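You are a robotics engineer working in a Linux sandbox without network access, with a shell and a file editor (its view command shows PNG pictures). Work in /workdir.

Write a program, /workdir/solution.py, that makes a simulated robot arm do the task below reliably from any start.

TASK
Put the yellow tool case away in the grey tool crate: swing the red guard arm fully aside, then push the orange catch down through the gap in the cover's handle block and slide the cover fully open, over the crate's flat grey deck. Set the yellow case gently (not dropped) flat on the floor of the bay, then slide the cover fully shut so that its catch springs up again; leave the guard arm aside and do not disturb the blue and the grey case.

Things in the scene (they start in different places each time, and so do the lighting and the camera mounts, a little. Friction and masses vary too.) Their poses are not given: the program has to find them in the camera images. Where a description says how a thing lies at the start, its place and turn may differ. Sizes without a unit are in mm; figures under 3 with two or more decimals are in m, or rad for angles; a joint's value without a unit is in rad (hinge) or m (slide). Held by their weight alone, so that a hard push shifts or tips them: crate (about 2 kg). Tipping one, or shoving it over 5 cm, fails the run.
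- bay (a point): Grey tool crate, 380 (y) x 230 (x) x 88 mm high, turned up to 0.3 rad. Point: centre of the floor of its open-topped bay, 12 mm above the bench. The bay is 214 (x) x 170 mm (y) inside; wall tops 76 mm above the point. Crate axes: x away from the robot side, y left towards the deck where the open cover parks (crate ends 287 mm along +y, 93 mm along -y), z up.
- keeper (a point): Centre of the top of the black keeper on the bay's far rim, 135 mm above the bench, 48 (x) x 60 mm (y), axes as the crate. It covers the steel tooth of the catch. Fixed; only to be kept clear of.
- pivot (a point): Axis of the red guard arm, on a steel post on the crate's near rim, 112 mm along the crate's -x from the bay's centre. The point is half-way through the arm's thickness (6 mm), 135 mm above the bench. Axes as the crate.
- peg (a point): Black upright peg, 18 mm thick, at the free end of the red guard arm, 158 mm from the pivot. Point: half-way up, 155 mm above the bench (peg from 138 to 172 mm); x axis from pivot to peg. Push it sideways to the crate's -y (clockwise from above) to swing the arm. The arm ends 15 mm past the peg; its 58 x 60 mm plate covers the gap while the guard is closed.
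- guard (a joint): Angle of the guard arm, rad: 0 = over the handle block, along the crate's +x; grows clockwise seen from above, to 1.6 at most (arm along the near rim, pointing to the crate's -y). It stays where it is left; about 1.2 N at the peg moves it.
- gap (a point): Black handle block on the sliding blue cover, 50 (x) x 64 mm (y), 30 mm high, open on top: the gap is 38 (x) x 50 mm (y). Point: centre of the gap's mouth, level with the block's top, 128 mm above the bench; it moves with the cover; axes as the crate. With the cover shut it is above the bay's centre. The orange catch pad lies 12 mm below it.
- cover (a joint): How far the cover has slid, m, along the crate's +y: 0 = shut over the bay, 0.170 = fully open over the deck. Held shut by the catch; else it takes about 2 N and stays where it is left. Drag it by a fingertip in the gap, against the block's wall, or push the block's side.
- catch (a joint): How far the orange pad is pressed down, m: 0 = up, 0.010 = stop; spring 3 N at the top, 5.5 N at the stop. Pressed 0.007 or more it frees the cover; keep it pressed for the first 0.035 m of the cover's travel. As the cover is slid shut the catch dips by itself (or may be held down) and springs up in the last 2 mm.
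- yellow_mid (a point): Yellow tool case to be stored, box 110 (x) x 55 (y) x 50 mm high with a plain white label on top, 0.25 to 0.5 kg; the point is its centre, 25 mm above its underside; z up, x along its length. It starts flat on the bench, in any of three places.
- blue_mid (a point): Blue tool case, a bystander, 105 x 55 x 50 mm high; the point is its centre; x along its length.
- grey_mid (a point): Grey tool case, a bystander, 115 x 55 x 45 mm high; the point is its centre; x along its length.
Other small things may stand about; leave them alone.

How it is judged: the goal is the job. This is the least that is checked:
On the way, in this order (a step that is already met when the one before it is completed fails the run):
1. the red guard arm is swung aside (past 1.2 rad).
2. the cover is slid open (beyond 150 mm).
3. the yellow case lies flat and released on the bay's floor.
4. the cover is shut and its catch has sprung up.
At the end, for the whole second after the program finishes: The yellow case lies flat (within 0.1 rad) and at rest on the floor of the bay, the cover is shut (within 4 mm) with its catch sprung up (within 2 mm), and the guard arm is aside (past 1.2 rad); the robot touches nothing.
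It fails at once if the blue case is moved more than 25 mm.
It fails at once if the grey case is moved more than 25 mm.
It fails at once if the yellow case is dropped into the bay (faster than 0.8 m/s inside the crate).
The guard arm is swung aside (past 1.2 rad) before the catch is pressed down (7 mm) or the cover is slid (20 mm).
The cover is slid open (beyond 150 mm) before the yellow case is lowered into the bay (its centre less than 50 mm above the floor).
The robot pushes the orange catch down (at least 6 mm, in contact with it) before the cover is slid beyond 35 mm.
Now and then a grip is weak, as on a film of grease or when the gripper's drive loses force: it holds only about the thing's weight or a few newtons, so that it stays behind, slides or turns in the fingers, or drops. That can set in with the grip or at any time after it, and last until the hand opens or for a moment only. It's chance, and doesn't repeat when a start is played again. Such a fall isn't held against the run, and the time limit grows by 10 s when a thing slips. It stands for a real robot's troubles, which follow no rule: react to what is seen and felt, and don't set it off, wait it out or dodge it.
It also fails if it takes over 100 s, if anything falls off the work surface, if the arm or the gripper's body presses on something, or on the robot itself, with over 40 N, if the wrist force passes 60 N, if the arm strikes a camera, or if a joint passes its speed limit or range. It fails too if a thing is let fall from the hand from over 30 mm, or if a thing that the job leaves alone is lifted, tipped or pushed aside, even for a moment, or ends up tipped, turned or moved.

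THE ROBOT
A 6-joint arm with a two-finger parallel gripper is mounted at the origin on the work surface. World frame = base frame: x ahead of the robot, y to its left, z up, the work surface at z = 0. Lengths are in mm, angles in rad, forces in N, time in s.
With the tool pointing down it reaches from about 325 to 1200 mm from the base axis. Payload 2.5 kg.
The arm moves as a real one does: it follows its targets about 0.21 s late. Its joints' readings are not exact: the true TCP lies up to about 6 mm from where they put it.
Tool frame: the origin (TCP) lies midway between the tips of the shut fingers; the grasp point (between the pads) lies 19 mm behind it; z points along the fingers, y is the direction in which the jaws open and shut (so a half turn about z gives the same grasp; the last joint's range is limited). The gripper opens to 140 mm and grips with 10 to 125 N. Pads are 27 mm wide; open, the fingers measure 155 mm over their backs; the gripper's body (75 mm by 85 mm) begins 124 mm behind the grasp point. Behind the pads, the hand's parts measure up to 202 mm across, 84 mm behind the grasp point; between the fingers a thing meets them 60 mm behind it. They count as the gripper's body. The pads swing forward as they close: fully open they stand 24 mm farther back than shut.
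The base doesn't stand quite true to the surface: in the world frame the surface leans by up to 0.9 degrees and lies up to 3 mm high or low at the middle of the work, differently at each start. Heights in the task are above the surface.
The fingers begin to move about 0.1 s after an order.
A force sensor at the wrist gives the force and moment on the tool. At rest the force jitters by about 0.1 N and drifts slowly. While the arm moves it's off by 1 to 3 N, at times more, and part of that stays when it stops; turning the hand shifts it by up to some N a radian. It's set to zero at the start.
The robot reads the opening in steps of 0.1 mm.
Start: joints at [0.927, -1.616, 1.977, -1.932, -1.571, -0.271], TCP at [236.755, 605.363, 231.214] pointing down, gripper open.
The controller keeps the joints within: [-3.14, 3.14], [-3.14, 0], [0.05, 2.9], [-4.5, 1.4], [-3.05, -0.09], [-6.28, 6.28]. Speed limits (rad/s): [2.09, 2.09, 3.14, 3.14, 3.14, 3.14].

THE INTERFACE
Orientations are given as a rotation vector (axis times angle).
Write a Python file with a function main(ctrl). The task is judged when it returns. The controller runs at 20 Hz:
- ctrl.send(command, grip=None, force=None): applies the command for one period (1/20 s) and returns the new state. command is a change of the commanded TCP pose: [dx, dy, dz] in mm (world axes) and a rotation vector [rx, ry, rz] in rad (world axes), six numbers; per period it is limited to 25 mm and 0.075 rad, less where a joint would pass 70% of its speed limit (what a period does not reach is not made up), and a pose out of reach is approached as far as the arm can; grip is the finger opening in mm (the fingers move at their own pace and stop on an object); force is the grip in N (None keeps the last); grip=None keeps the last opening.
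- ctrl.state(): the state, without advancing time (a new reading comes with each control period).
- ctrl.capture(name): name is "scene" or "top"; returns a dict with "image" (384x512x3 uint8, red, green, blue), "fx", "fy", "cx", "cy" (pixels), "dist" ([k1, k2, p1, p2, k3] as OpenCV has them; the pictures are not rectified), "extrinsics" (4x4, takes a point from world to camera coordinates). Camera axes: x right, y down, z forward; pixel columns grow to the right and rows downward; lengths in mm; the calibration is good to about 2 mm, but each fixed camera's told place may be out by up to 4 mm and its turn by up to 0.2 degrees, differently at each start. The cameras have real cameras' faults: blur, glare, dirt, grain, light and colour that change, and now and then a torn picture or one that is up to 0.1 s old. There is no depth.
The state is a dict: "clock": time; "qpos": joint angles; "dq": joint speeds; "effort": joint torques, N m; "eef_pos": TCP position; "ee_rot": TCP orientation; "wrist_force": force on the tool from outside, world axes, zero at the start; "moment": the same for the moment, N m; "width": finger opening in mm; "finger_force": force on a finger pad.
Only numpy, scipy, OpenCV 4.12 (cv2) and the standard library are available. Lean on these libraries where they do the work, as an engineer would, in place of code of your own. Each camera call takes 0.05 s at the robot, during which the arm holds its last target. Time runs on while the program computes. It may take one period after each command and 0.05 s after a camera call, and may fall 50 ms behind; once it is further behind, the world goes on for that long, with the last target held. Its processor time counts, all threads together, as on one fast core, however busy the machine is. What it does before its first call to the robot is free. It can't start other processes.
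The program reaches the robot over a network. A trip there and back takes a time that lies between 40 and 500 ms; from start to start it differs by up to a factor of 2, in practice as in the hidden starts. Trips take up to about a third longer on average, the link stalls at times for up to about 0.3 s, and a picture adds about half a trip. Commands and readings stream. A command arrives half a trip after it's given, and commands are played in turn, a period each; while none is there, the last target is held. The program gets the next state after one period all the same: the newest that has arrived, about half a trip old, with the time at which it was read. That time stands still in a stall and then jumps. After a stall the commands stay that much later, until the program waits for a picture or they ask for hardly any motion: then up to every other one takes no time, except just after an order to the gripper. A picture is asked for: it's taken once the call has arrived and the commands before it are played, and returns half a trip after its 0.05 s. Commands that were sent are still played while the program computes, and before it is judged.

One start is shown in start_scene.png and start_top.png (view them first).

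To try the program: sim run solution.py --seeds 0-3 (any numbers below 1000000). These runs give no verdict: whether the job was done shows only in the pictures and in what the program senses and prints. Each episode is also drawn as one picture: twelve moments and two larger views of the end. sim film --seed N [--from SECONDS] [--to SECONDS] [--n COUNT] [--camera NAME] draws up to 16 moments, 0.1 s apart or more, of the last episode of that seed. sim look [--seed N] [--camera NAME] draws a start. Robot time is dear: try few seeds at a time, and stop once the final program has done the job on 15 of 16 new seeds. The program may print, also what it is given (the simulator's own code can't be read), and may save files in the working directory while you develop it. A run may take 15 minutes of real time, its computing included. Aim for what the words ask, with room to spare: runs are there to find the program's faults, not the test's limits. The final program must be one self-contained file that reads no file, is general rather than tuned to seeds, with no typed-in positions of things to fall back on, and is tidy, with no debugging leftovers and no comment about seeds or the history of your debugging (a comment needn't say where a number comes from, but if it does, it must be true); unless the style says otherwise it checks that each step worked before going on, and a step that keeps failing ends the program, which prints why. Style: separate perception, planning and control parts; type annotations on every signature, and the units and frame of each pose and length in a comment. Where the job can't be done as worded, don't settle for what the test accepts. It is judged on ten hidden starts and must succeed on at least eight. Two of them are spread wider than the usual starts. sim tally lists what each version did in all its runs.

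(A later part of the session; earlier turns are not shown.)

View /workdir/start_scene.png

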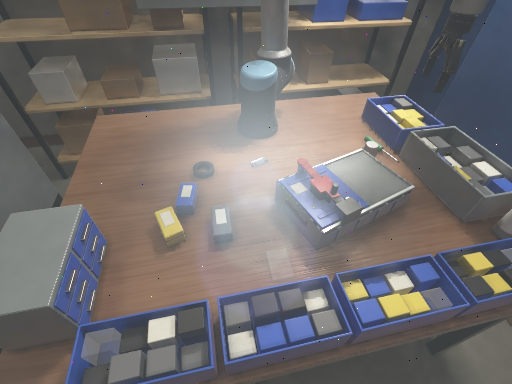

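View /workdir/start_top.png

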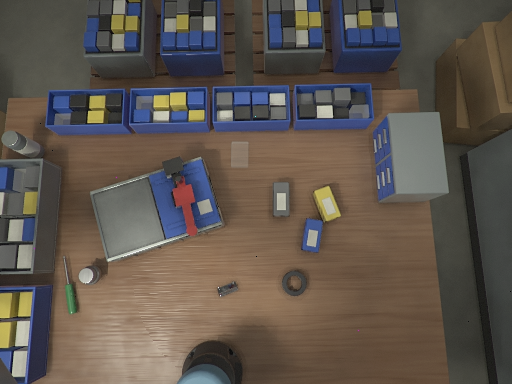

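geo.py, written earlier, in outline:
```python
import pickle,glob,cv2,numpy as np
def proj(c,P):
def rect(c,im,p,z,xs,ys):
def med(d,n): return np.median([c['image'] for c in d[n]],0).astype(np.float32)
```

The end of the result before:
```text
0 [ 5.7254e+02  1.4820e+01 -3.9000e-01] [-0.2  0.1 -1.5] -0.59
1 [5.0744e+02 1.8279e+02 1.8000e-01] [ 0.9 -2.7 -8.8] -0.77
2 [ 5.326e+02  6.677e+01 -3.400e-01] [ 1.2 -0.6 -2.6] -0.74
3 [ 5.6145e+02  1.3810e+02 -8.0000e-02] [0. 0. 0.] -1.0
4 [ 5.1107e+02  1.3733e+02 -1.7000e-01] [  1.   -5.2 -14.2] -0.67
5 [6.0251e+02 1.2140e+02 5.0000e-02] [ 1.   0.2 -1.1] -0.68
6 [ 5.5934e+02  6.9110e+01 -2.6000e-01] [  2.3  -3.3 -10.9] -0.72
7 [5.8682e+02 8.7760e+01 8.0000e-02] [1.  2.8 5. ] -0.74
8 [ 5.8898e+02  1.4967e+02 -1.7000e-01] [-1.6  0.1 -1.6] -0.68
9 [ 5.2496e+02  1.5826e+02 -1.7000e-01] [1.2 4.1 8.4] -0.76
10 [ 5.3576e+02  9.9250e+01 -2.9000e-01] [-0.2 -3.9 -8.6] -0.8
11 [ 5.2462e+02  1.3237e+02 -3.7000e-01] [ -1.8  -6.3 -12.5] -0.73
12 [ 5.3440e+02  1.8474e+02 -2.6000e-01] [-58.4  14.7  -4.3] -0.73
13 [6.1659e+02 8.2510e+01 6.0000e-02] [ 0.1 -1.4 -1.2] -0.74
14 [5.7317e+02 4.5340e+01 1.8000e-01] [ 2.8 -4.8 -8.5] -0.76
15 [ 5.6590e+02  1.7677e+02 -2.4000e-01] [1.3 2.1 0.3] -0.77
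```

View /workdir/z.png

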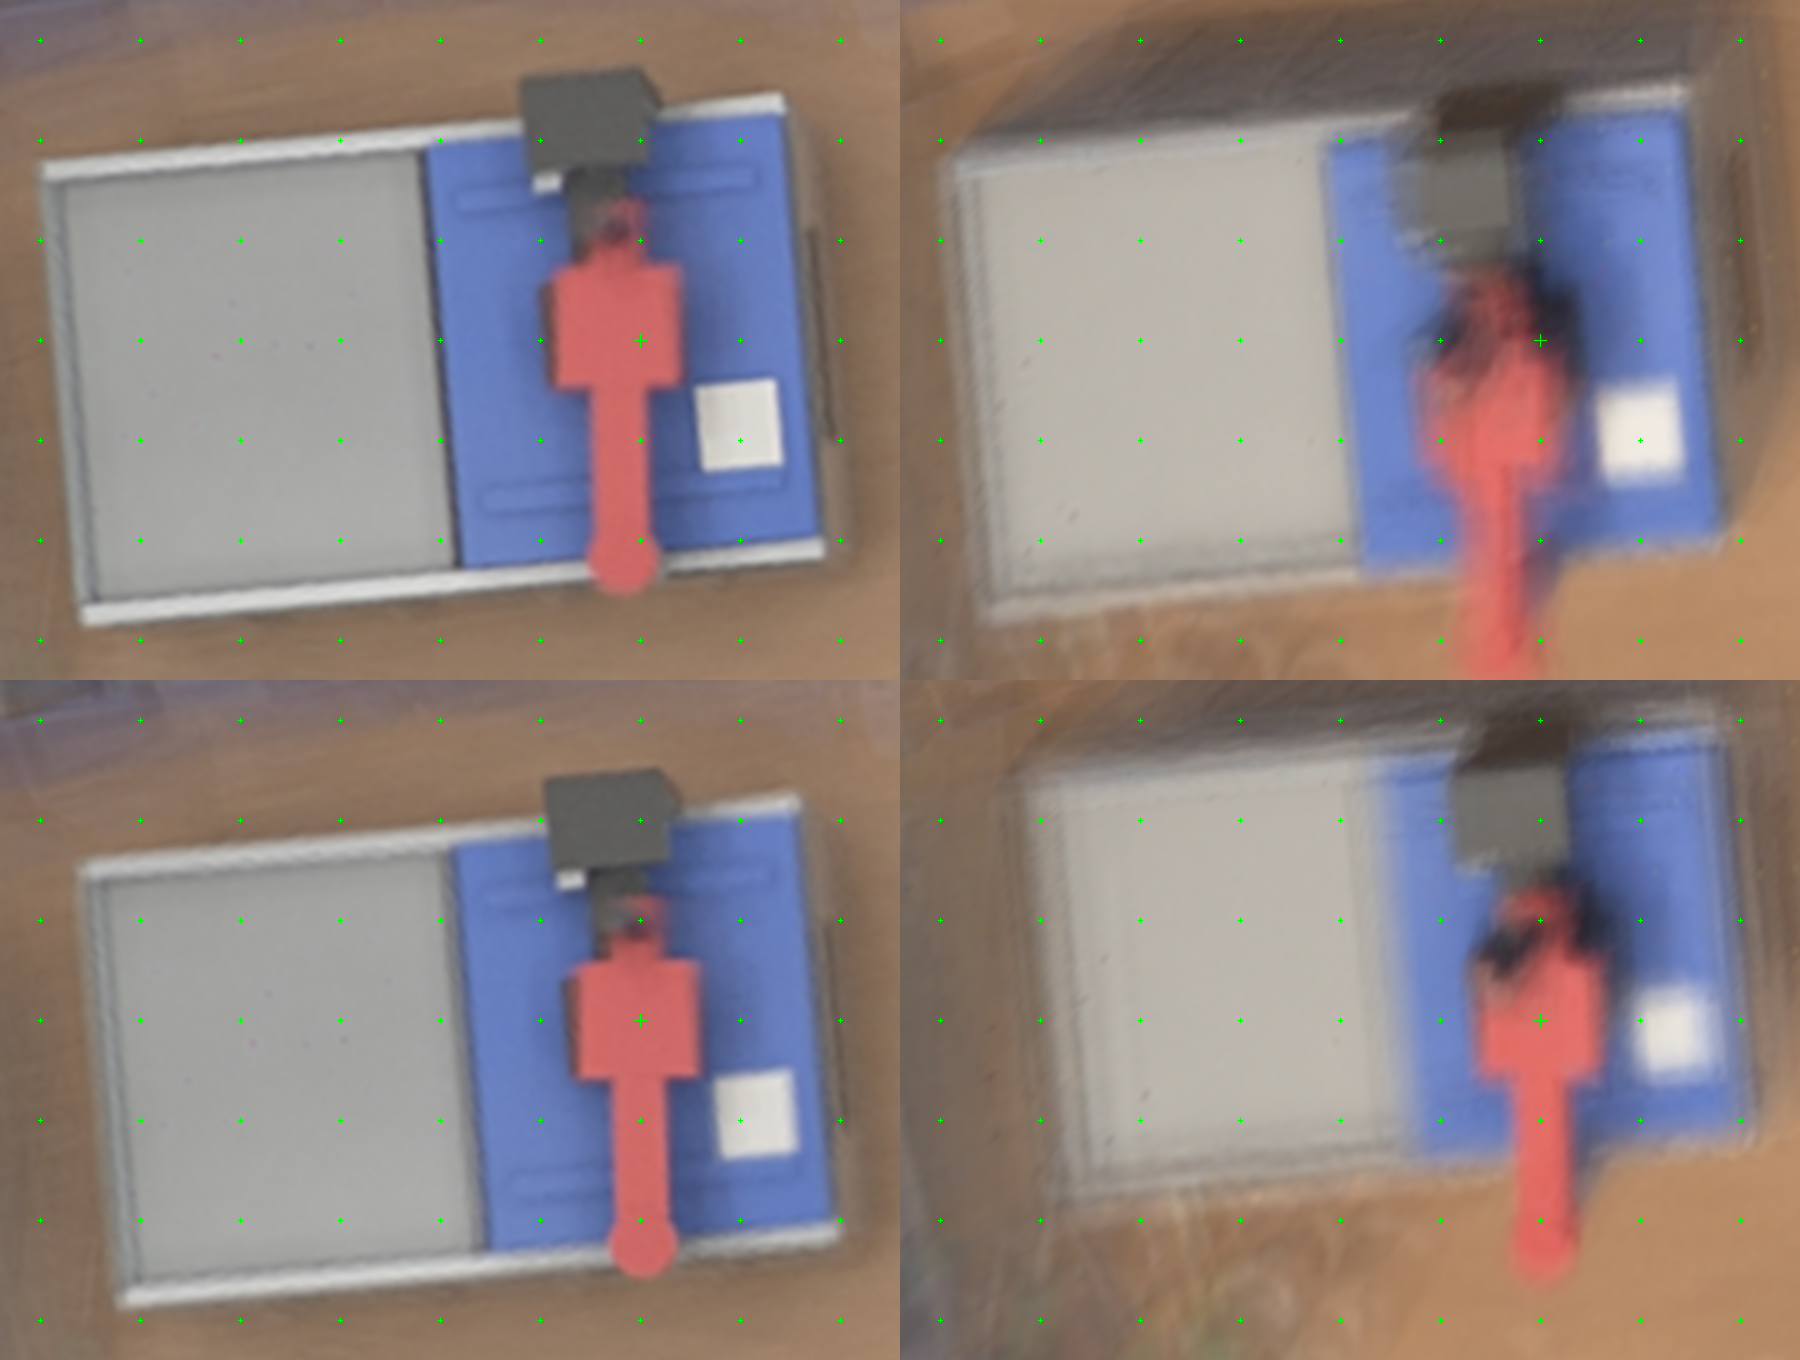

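```bash
cd /workdir; cat > geo2.py <<'E'
from geo import *
poses=pickle.load(open('poses.pkl','rb'))
P=[]
for p in poses:
    c,s=np.cos(p[2]),np.sin(p[2]);P.append(np.array([p[0]-c*1-s*8.5,p[1]-s+c*8.5,p[2]+.094]))
pickle.dump(P,open('poses2.pkl','wb'))
xs=np.arange(150,-150,-1/3);ys=np.arange(320,-130,-1/3)
rows=[]
for z in (94,137):
    a=np.mean([rect(d['top'][0],med(d,'top'),p,z,xs,ys) for d,p in zip(D,P)],0).clip(0,255).astype(np.uint8)[...,::-1].copy()
    for x in range(-150,151,50):
        for y in range(-100,301,50): cv2.drawMarker(a,((320-y)*3,(150-x)*3),(0,255,0),0,12 if x==y==0 else 5)
    rows.append(a if z<100 else a[:,660:1260])
cv2.imwrite('z.png',np.hstack(rows))
xs=np.arange(780,320,-2.);ys=np.arange(-100,-600,-2.)
t=[np.hstack([rect(d[n][0],med(d,n),(0,0,0),50,xs,ys) for n in('top','scene')]) for d in D]
cv2.imwrite('z2.png',np.vstack([np.hstack(t[i:i+4]) for i in range(0,16,4)]).clip(0,255).astype(np.uint8)[...,::-1])
E
python3 geo2.py
```

View /workdir/z.png

View /workdir/z2.png

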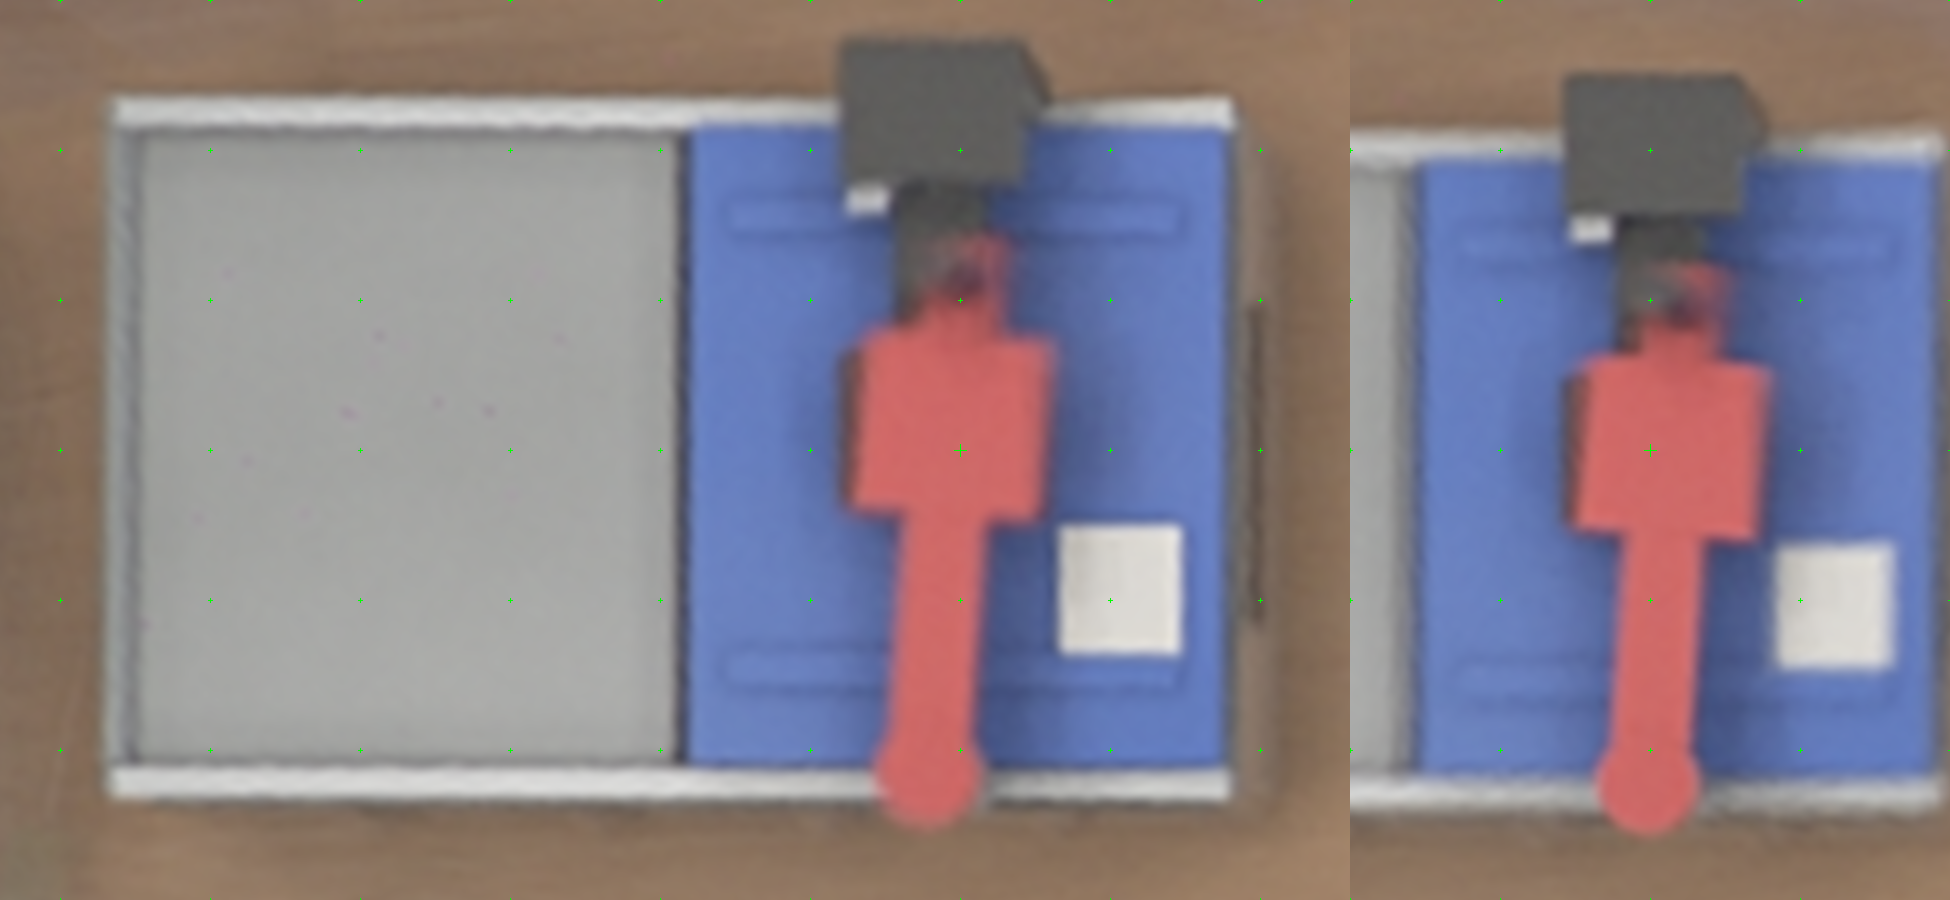

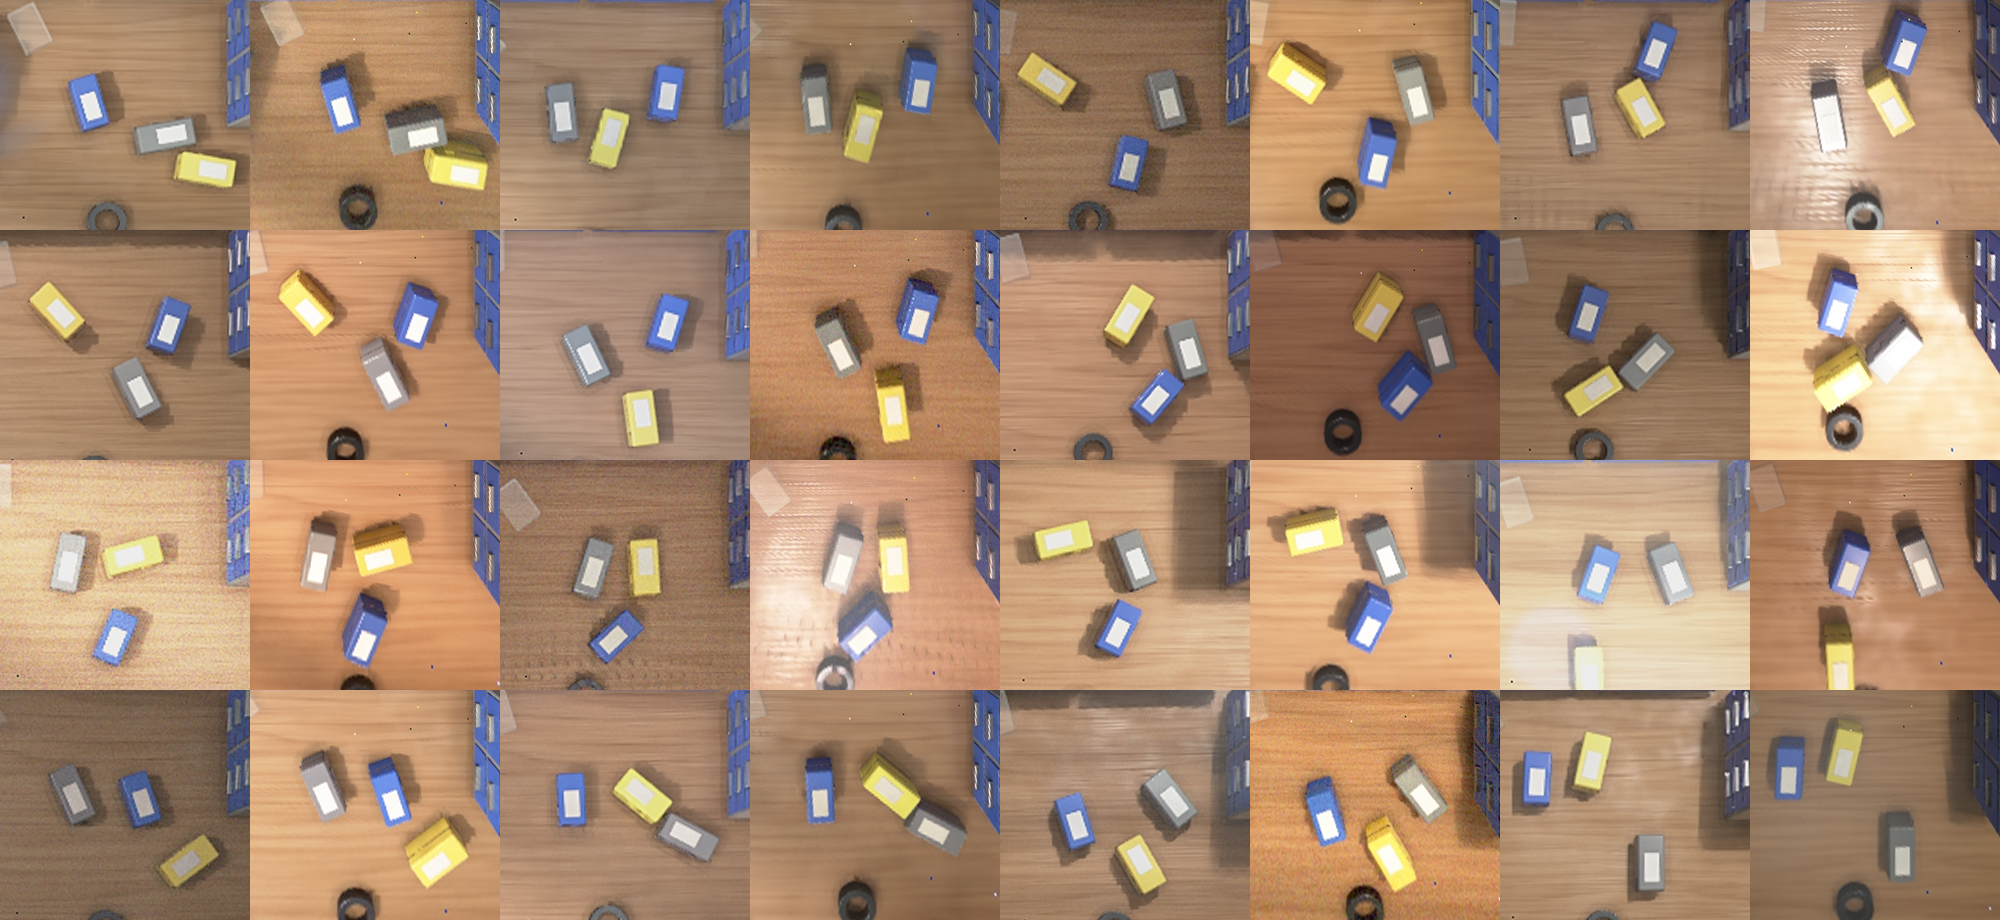

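```bash
cd /workdir; cat > part1.py <<'E'
"""Put the yellow tool case away in the crate: guard aside, cover open, case in, cover shut.

Units are mm, rad, N and s throughout. Frames:
  world  the robot's base: x ahead, y left, z up from the bench.
  crate  origin on the bench under the bay's centre, x away from the robot, y towards the deck.
  guard  origin on the bench under the guard's pivot, x towards the peg.
  case   origin at the centre of a case's underside, x along its length.
The hand points down; its yaw is the world heading of the tool's x axis (across the pads).
"""
from __future__ import annotations

from dataclasses import dataclass, replace
from itertools import product
from typing import Any, Callable, Sequence

import cv2
import numpy as np
from scipy.ndimage import map_coordinates
from scipy.optimize import minimize
from scipy.spatial.transform import Rotation

Array = np.ndarray
Tint = Callable[[Array], Array]  # RGB picture -> how strongly each pixel has one colour
UP = np.array([0.0, 0.0, 1.0])  # unit vector, world


class StepFailed(Exception):
    """A step of the job could not be done; the message says why."""


# ------------------------------------------------------------------ geometry

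# Heights above the bench, mm.
FLOOR_Z = 12.0
COVER_Z = 95.0
CATCH_STOP_Z = 106.0
CATCH_UP_Z = 116.0
BLOCK_Z = 128.0
GUARD_Z = 138.0

PIVOT = np.array([-112.0, 0.0, 0.0])  # mm, crate frame
BAY_HALF = np.array([107.0, 85.0])  # mm, crate x and y
PEG_REACH = 158.0  # mm from the pivot
PEG_RADIUS = 9.0  # mm
GUARD_STOP = 1.6  # rad
COVER_TRAVEL = 170.0  # mm along crate y
GAP_HALF = 25.0  # mm along crate y
PAD_WIDTH = 27.0  # mm along tool x
FINGER_THICKNESS = 7.5  # mm along tool y

# Length, width and height, mm, case frame.
YELLOW_SIZE = (110.0, 55.0, 50.0)
BLUE_SIZE = (105.0, 55.0, 50.0)
GREY_SIZE = (115.0, 55.0, 45.0)


@dataclass(frozen=True)
class Frame:
    """An upright frame: origin (mm, world) and yaw (rad, about world z)."""

    origin: Array
    yaw: float

    @property
    def axes(self) -> Array:
        """Rows are the frame's x, y and z axes in the world."""
        c, s = np.cos(self.yaw), np.sin(self.yaw)
        return np.array([[c, s, 0.0], [-s, c, 0.0], [0.0, 0.0, 1.0]])

    def to_world(self, points: Array | Sequence[Any]) -> Array:
        """Points (mm) from this frame to the world."""
        return np.asarray(points, float) @ self.axes + self.origin

    def to_local(self, points: Array) -> Array:
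        """Points (mm) from the world to this frame."""
        return (points - self.origin) @ self.axes.T


@dataclass(frozen=True)
class Case:
    """A box: its case frame and its extent (mm) along that frame's axes."""

    frame: Frame
    size: tuple[float, float, float]

    def corners(self) -> Array:
        """The eight corners, mm, world."""
        unit = np.array(list(product((-0.5, 0.5), (-0.5, 0.5), (0.0, 1.0))))
        return self.frame.to_world(unit * self.size)

    def distance(self, points: Array) -> Array:
        """Horizontal distance (mm, negative inside) of world points from the box."""
        beyond = np.abs(self.frame.to_local(points)[..., :2]) - np.array(self.size[:2]) / 2
        return np.linalg.norm(beyond.clip(0), axis=-1) + beyond.max(-1).clip(None, 0)


def guard_frame(crate: Frame, angle: float) -> Frame:
    """The guard frame when the guard is swung clockwise by angle (rad)."""
    return Frame(crate.to_world(PIVOT), crate.yaw - angle)


def nearest_half_turn(yaw: float, reference: float) -> float:
    """Of yaw and its half turns, the one nearest to reference (all rad)."""
    return reference + (yaw - reference + np.pi / 2) % np.pi - np.pi / 2


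# ---------------------------------------------------------------- perception

SEARCH_X = (200.0, 830.0)  # mm, world: the part of the bench that is searched
SEARCH_Y = (-680.0, 480.0)
CELL = 4.0  # mm per cell of a plan view
CAMERA_SIGMA = {"top": 2.5, "scene": 3.0}  # mm, how far off a camera places things
BENCH_SIGMA = 3.0  # mm, how far the bench lies from world z = 0
VIEWS_AGREE = 20.0  # mm, the most that two cameras differ on one thing
MIN_CONTRAST = 0.08  # tint step across an outline that counts as seen


def _channels(image: Array) -> Array:
    """Red, green and blue with the brightness divided out."""
    return np.moveaxis(image / (image.max(-1, keepdims=True) + 20.0), -1, 0)


def redness(image: Array) -> Array:
    r, g, b = _channels(image)
    return np.minimum(r - 2 * g + b, r - g).clip(0)


def blueness(image: Array) -> Array:
    r, g, b = _channels(image)
    return (b - (r + g) / 2).clip(0)


def yellowness(image: Array) -> Array:
    r, g, b = _channels(image)
    return np.minimum(2 * g - r - b, r - b).clip(0)


def greyness(image: Array) -> Array:
    r, _, b = _channels(image)
    return (0.4 - np.abs(r - b)).clip(0)


class View:
    """One camera's picture (the median of several shots) with its calibration."""

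    def __init__(self, name: str, shots: Sequence[dict[str, Any]]) -> None:
        shot = shots[0]
        self.sigma = CAMERA_SIGMA[name]  # mm
        self.image = np.median([s["image"] for s in shots], axis=0).astype(np.float32)
        self._extrinsics = np.asarray(shot["extrinsics"], float)  # world to camera, mm
        self._focal = np.array([shot["fx"], shot["fy"]])  # pixels
        self._centre = np.array([shot["cx"], shot["cy"]])  # pixels
        self._distortion = np.asarray(shot["dist"], float)
        self.position = np.linalg.inv(self._extrinsics)[:3, 3]  # mm, world
        self._tinted: dict[Tint, Array] = {}

    def tinted(self, tint: Tint) -> Array:
        if tint not in self._tinted:
            self._tinted[tint] = cv2.GaussianBlur(tint(self.image), (0, 0), 0.6)
        return self._tinted[tint]

    def project(self, points: Array) -> Array:
        """World points (mm) to pixels (column, row)."""
        local = points.reshape(-1, 3) @ self._extrinsics[:3, :3].T + self._extrinsics[:3, 3]
        rays = cv2.projectPoints(local, np.zeros(3), np.zeros(3), np.eye(3), self._distortion)[0]
        return rays.reshape(*points.shape[:-1], 2) * self._focal + self._centre

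    def sample(self, tint: Tint, pixels: Array) -> Array:
        """The tint at pixels (column, row)."""
        return map_coordinates(self.tinted(tint), [pixels[..., 1], pixels[..., 0]],
                               order=1, mode="nearest")

    def contrast(self, tint: Tint, edges: Array, reach: float) -> float:
        """Mean tint step from outside to inside an outline, reach pixels to either side.

        edges holds start and end pixels, running anticlockwise as seen in the picture.
        """
        along = edges[:, 1] - edges[:, 0]
        length = np.linalg.norm(along, axis=1) + 1e-9
        inward = (along[:, ::-1] * [1, -1] * reach / length[:, None])[:, None]
        points = edges[:, :1] + np.linspace(0.06, 0.94, 14)[:, None] * along[:, None]
        inside, outside = self.sample(tint, np.stack([points + inward, points - inward]))
        return float(np.average((inside - outside).mean(1), weights=length))


def ring(corners: Array) -> Array:
    """The edges (start, end) of a closed polygon."""
    return np.stack([corners, np.roll(corners, -1, axis=0)], axis=1)


def at_height(points: Array | Sequence[Any], z: float) -> Array:
    """Adds the height z to x, y points (mm)."""
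    return np.insert(np.asarray(points, float), 2, z, axis=-1)


# Where the shut cover's blue ends, mm, crate frame: its free borders and its white label.
COVER_EDGES = np.concatenate([
    at_height([[(106, 90), (-106, 90)], [(-106.5, 90), (-106.5, 50)],
               [(-106.5, -20), (-106.5, -90)], [(106.5, -90), (106.5, -35)],
               [(106.5, 60), (106.5, 90)]], COVER_Z),
    at_height([[(-106, -90), (106, -90)]], COVER_Z - 4),
    ring(at_height([(-68, -74), (-68, -33), (-25, -33), (-25, -74)], COVER_Z))])
# Outline of the red arm and its plate, mm, guard frame.
GUARD_OUTLINE = np.array([
    (-17, 0), (-12, -12), (0, -17), (11, -13.5), (83, -13.5), (83, -30), (141, -30),
    (141, 30), (83, 30), (83, 13.5), (11, 13.5), (0, 17), (-12, 12)])
GUARD_EDGES = ring(at_height(GUARD_OUTLINE, GUARD_Z - 3))


def cover_contrast(view: View, crate: Frame, slide: float, reach: float) -> float:
    """How well the picture fits the cover slid by slide (mm, crate y)."""
    edges = crate.to_world(COVER_EDGES + [0.0, slide, 0.0])
    return view.contrast(blueness, view.project(edges), reach)


def guard_contrast(view: View, crate: Frame, angle: float, reach: float) -> float:
    """How well the picture fits the guard swung by angle (rad)."""
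    edges = guard_frame(crate, angle).to_world(GUARD_EDGES)
    return view.contrast(redness, view.project(edges), reach)


def box_contrast(view: View, tint: Tint, corners: Array, reach: float) -> float:
    """How well the picture fits a box of this tint with these corners (mm, world)."""
    pixels = view.project(corners)
    hull = cv2.convexHull(pixels.astype(np.float32), clockwise=True, returnPoints=False)
    return view.contrast(tint, ring(pixels[hull[:, 0]]), reach)


def climb(score: Callable[[Array, float], float], start: Sequence[float],
          steps: Sequence[float]) -> tuple[Array, float]:
    """Maximises score(parameters, reach in pixels) coarse to fine; gives parameters and score."""
    scale = np.array(steps)
    best = np.array(start) / scale
    for reach in (2.5, 1.2):
        simplex = best + np.vstack([np.zeros(len(best)), np.eye(len(best)) * reach / 2.5])
        result = minimize(lambda p: -score(p * scale, reach), best, method="Nelder-Mead",
                          options={"initial_simplex": simplex, "xatol": 0.04, "fatol": 1e-3})
        best = result.x
    return best * scale, -float(result.fun)


def match_outline(views: Sequence[View], tint: Tint, outline: Array, z: float,
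                  yaws: Array) -> Frame:
    """Roughly where a tinted shape (outline in mm, own frame) lies in the world plane z (mm)."""
    xs, ys = np.arange(*SEARCH_X, CELL), np.arange(*SEARCH_Y, CELL)
    grid = at_height(np.stack(np.meshgrid(xs, ys), axis=-1), z)
    plan = sum(view.sample(tint, view.project(grid)) for view in views)
    half = int(np.linalg.norm(outline, axis=1).max() / CELL) + 5
    responses = []
    for yaw in yaws:
        cells = outline @ Frame(np.zeros(3), yaw).axes[:2, :2] / CELL + half
        shape = np.zeros((2 * half + 1, 2 * half + 1), np.float32)
        cv2.fillPoly(shape, [np.round(cells).astype(np.int32)], 1.0)
        surround = cv2.dilate(shape, np.ones((7, 7))) - shape
        responses.append(cv2.filter2D(plan, -1, shape / shape.sum() - surround / surround.sum()))
    turn, row, column = np.unravel_index(np.argmax(responses), np.shape(responses))
    return Frame(np.array([xs[column], ys[row], 0.0]), float(yaws[turn]))


def fuse(views: Sequence[View], fits: Sequence[tuple[Array, float]], z: float) -> Frame | None:
    """Joins the cameras' fits (world x, y in mm, yaw) of a thing taken to be z mm high.

    Their parallax tells how much higher it really is, which becomes the origin's z.
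    """
    best, best_contrast = max(fits, key=lambda fit: fit[1])
    if best_contrast < MIN_CONTRAST:
        return None
    rows, values, yaws, weights = [UP[None] / BENCH_SIGMA], [np.zeros(1)], [], []
    for view, (pose, contrast) in zip(views, fits):
        if np.linalg.norm(pose[:2] - best[:2]) > VIEWS_AGREE or abs(pose[2] - best[2]) > 0.2:
            continue
        weight = np.clip(2 * contrast / best_contrast, 0, 1) / view.sigma
        slope = (pose[:2] - view.position[:2]) / (view.position[2] - z)
        rows.append(weight * np.column_stack([np.eye(2), slope]))
        values.append(weight * pose[:2])
        yaws.append(pose[2])
        weights.append(weight ** 2)
    origin = np.linalg.lstsq(np.vstack(rows), np.concatenate(values), rcond=None)[0]
    return Frame(origin, float(np.average(yaws, weights=weights)))


def fit_crate(views: Sequence[View], guess: Frame, guard: float, slide: float) -> Frame | None:
    """Refines the crate frame, given the rough guard angle (rad) and the cover's slide (mm)."""
    def fit(view: View) -> tuple[Array, float]:
        def score(p: Array, reach: float) -> float:
            crate = Frame(np.array([p[0], p[1], 0.0]), p[2])
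            return (0.6 * cover_contrast(view, crate, slide, reach)
                    + 0.4 * guard_contrast(view, crate, p[3], reach))
        return climb(score, [*guess.origin[:2], guess.yaw, guard], [5.0, 5.0, 0.05, 0.05])
    return fuse(views, [fit(view) for view in views], COVER_Z)


def find_crate(views: Sequence[View]) -> Frame | None:
    """The frame of the shut crate, found by its red guard and the blue cover under it."""
    arm = match_outline(views, redness, GUARD_OUTLINE, GUARD_Z, np.arange(-1.0, 0.7, 0.07))

    def crate_for(angle: float) -> Frame:
        return Frame(Frame(arm.origin, arm.yaw + angle).to_world(-PIVOT), arm.yaw + angle)
    guard = max(np.arange(-0.1, 0.6, 0.03),
                key=lambda a: sum(cover_contrast(v, crate_for(a), 0.0, 2.5) for v in views))
    return fit_crate(views, crate_for(guard), guard, 0.0)


def read_guard(views: Sequence[View], crate: Frame) -> float:
    """The guard's angle, rad."""
    return float(max(np.arange(-0.05, GUARD_STOP + 0.1, 0.015),
                     key=lambda a: sum(guard_contrast(v, crate, a, 2.0) for v in views)))


def read_cover(views: Sequence[View], crate: Frame) -> float:
    """How far the cover is slid, mm along crate y."""
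    return float(max(np.arange(-10.0, COVER_TRAVEL + 15.0),
                     key=lambda s: sum(cover_contrast(v, crate, s, 2.0) for v in views)))


def find_case(views: Sequence[View], tint: Tint, size: tuple[float, float, float]) -> Case | None:
    """A case of this tint and size (mm) that lies on the bench."""
    outline = np.array([(-1, -1), (1, -1), (1, 1), (-1, 1)]) * np.array(size[:2]) / 2
    guess = match_outline(views, tint, outline, 0.7 * size[2], np.arange(0, np.pi, np.pi / 16))

    def fit(view: View) -> tuple[Array, float]:
        def score(p: Array, reach: float) -> float:
            case = Case(Frame(np.array([p[0], p[1], 0.0]), p[2]), size)
            return box_contrast(view, tint, case.corners(), reach)
        return climb(score, [*guess.origin[:2], guess.yaw], [5.0, 5.0, 0.12])
    frame = fuse(views, [fit(view) for view in views], size[2] / 2)
    return None if frame is None else Case(frame, size)
E
cat > tp.py <<'E'
import sys,importlib,pickle,glob,time,cv2,numpy as np
S=importlib.import_module(sys.argv[1]);cv2.setNumThreads(1)
np.set_printoptions(precision=2,suppress=True,linewidth=200)
D=[pickle.load(open(f,'rb')) for f in sorted(glob.glob('data/p_*.pkl'))]
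of=S.fuse
def fuse(v,f,z):
    print('  d',(f[1][0]-f[0][0])[:3],np.array([f[0][1],f[1][1]]),end='');return of(v,f,z)
S.fuse=fuse
T=[]
for i,d in enumerate(D):
    t=time.process_time();V=[S.View(n,d[n][:3]) for n in('top','scene')];print(i,end='')
    c=S.find_crate(V);g=S.read_guard(V,c);s=S.read_cover(V,c)
    cs=[S.find_case(V,*a) for a in((S.yellowness,S.YELLOW_SIZE),(S.blueness,S.BLUE_SIZE),(S.greyness,S.GREY_SIZE))]
    print(' g%.2f s%.0f t%.1f'%(g,s,time.process_time()-t))
    v=V[0];im=cv2.resize(v.image.astype(np.uint8)[...,::-1],None,fx=1.5,fy=1.5,interpolation=cv2.INTER_CUBIC)
    E=[c.to_world(S.COVER_EDGES),S.guard_frame(c,g).to_world(S.GUARD_EDGES)]+[S.ring(k.corners()[[1,3,7,5]]) for k in cs if k]
    for e in v.project(np.concatenate(E)): cv2.polylines(im,[(((e+.5)*1.5-.5)*16).astype(np.int32)],0,(0,255,0),1,cv2.LINE_AA,4)
    T.append(im[160:420,130:610])
cv2.imwrite('z.png',np.vstack([np.hstack(T[i:i+4]) for i in range(0,16,4)]))
E
python3 tp.py part1
```

View /workdir/z.png

```text
0  d [-16.03   1.92   0.01] [0.25 0.18]  d [-8.13 -2.52 -0.02] [0.25 0.18]  d [-11.4   -1.67  -0.03] [0.26 0.21]  d [-10.21  -2.75   0.02] [0.25 0.22] g0.10 s0 t0.6
1  d [ 5.35 -6.84 -0.01] [0.33 0.19]  d [ 5.28 -4.57  0.03] [0.27 0.2 ]  d [ -8.11 -13.92  -0.22] [0.1  0.08]  d [ 5.95 -6.16 -0.02] [0.19 0.18] g0.02 s1 t0.6
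2  d [-6.53  1.28 -0.  ] [0.29 0.3 ]  d [-3.22  1.74 -0.01] [0.18 0.19]  d [-4.36  4.19  0.07] [0.24 0.19]  d [-1.39  3.53  0.01] [0.21 0.17] g0.07 s0 t0.6
3  d [-6.96  5.05 -0.  ] [0.33 0.29]  d [-0.28  1.88 -0.02] [0.19 0.11]  d [-15.57   7.87   0.12] [0.08 0.09]  d [-1.13  1.96 -0.02] [0.2  0.09] g0.07 s0 t0.6
4  d [1.04 0.71 0.  ] [0.27 0.31]  d [2.57 0.26 0.01] [0.16 0.15]  d [-1.33  5.88  0.02] [0.19 0.19]  d [ 4.48  2.82 -0.01] [0.23 0.18] g0.02 s0 t0.6
5  d [-1.48  0.83 -0.01] [0.28 0.22]  d [ 8.45 -1.56  0.02] [0.2 0.2]  d [-20.03   0.66   0.42] [0.07 0.14]  d [ 6.56 -1.31 -0.02] [0.16 0.13] g0.09 s0 t0.5
6  d [-5.4   4.93 -0.  ] [0.31 0.32]  d [1.01 1.81 0.01] [0.22 0.11]  d [28.59 10.16 -0.55] [0.24 0.1 ]  d [0.54 1.34 0.01] [0.21 0.2 ] g0.04 s0 t0.5
7  d [ 5.7  -0.46 -0.  ] [0.32 0.28]  d [ 1.61  2.81 -0.01] [0.23 0.14]  d [31.87  0.75 -0.1 ] [0.1  0.09]  d [3.38 0.54 0.02] [0.22 0.12] g0.10 s0 t0.5
8  d [-4.65  0.6  -0.  ] [0.24 0.15]  d [-5.49  2.18 -0.02] [0.21 0.14]  d [  5.2  -24.94   1.51] [0.06 0.12]  d [-5.57  0.76  0.03] [0.2  0.11] g0.07 s0 t0.6
9  d [-2.51  3.41 -0.  ] [0.32 0.26]  d [3.68 2.82 0.03] [0.19 0.12]  d [33.12 -2.19  0.01] [0.1  0.08]  d [1.46 3.2  0.02] [0.24 0.12] g0.11 s0 t0.6
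10  d [ 4.23 -3.7   0.  ] [0.31 0.3 ]  d [ 1.08 -0.95 -0.01] [0.23 0.19]  d [5.52 6.88 0.03] [0.22 0.1 ]  d [ 3.4  -1.48 -0.02] [0.17 0.2 ] g0.04 s0 t0.5
11  d [ 6.16 -3.51 -0.  ] [0.25 0.33]  d [-34.4    6.89  -1.79] [0.12 0.04]  d [-10.5   -5.84  -0.2 ] [0.09 0.09]  d [ 3.42 -1.35  0.  ] [0.17 0.17] g0.02 s0 t0.6
12  d [-6.73 -0.64 -0.  ] [0.2  0.29]  d [-24.01 -10.77  -0.07] [0.06 0.04]  d [-5.63 -1.4  -0.01] [0.24 0.27]  d [-3.38 -0.92 -0.04] [0.19 0.19] g0.07 s0 t0.6
13  d [0.36 5.39 0.  ] [0.33 0.15]  d [ 2.96  2.87 -0.02] [0.28 0.23]  d [-0.52  3.8   0.  ] [0.29 0.24]  d [ 4.48  4.88 -0.03] [0.2  0.15] g0.09 s0 t0.5
14  d [ 1.38 -1.62 -0.  ] [0.31 0.32]  d [ 2.64 -0.14 -0.05] [0.17 0.21]  d [-2.32 -0.14 -0.06] [0.25 0.19]  d [ 3.42  0.23 -0.03] [0.15 0.13] g0.05 s-1 t0.6
15  d [ 0.13 -2.14 -0.  ] [0.32 0.32]  d [ 6.87 -2.53  0.03] [0.21 0.14]  d [ 0.32 -3.29 -0.03] [0.24 0.19]  d [ 8.75 -1.38  0.02] [0.16 0.15] g0.09 s0 t0.5
```

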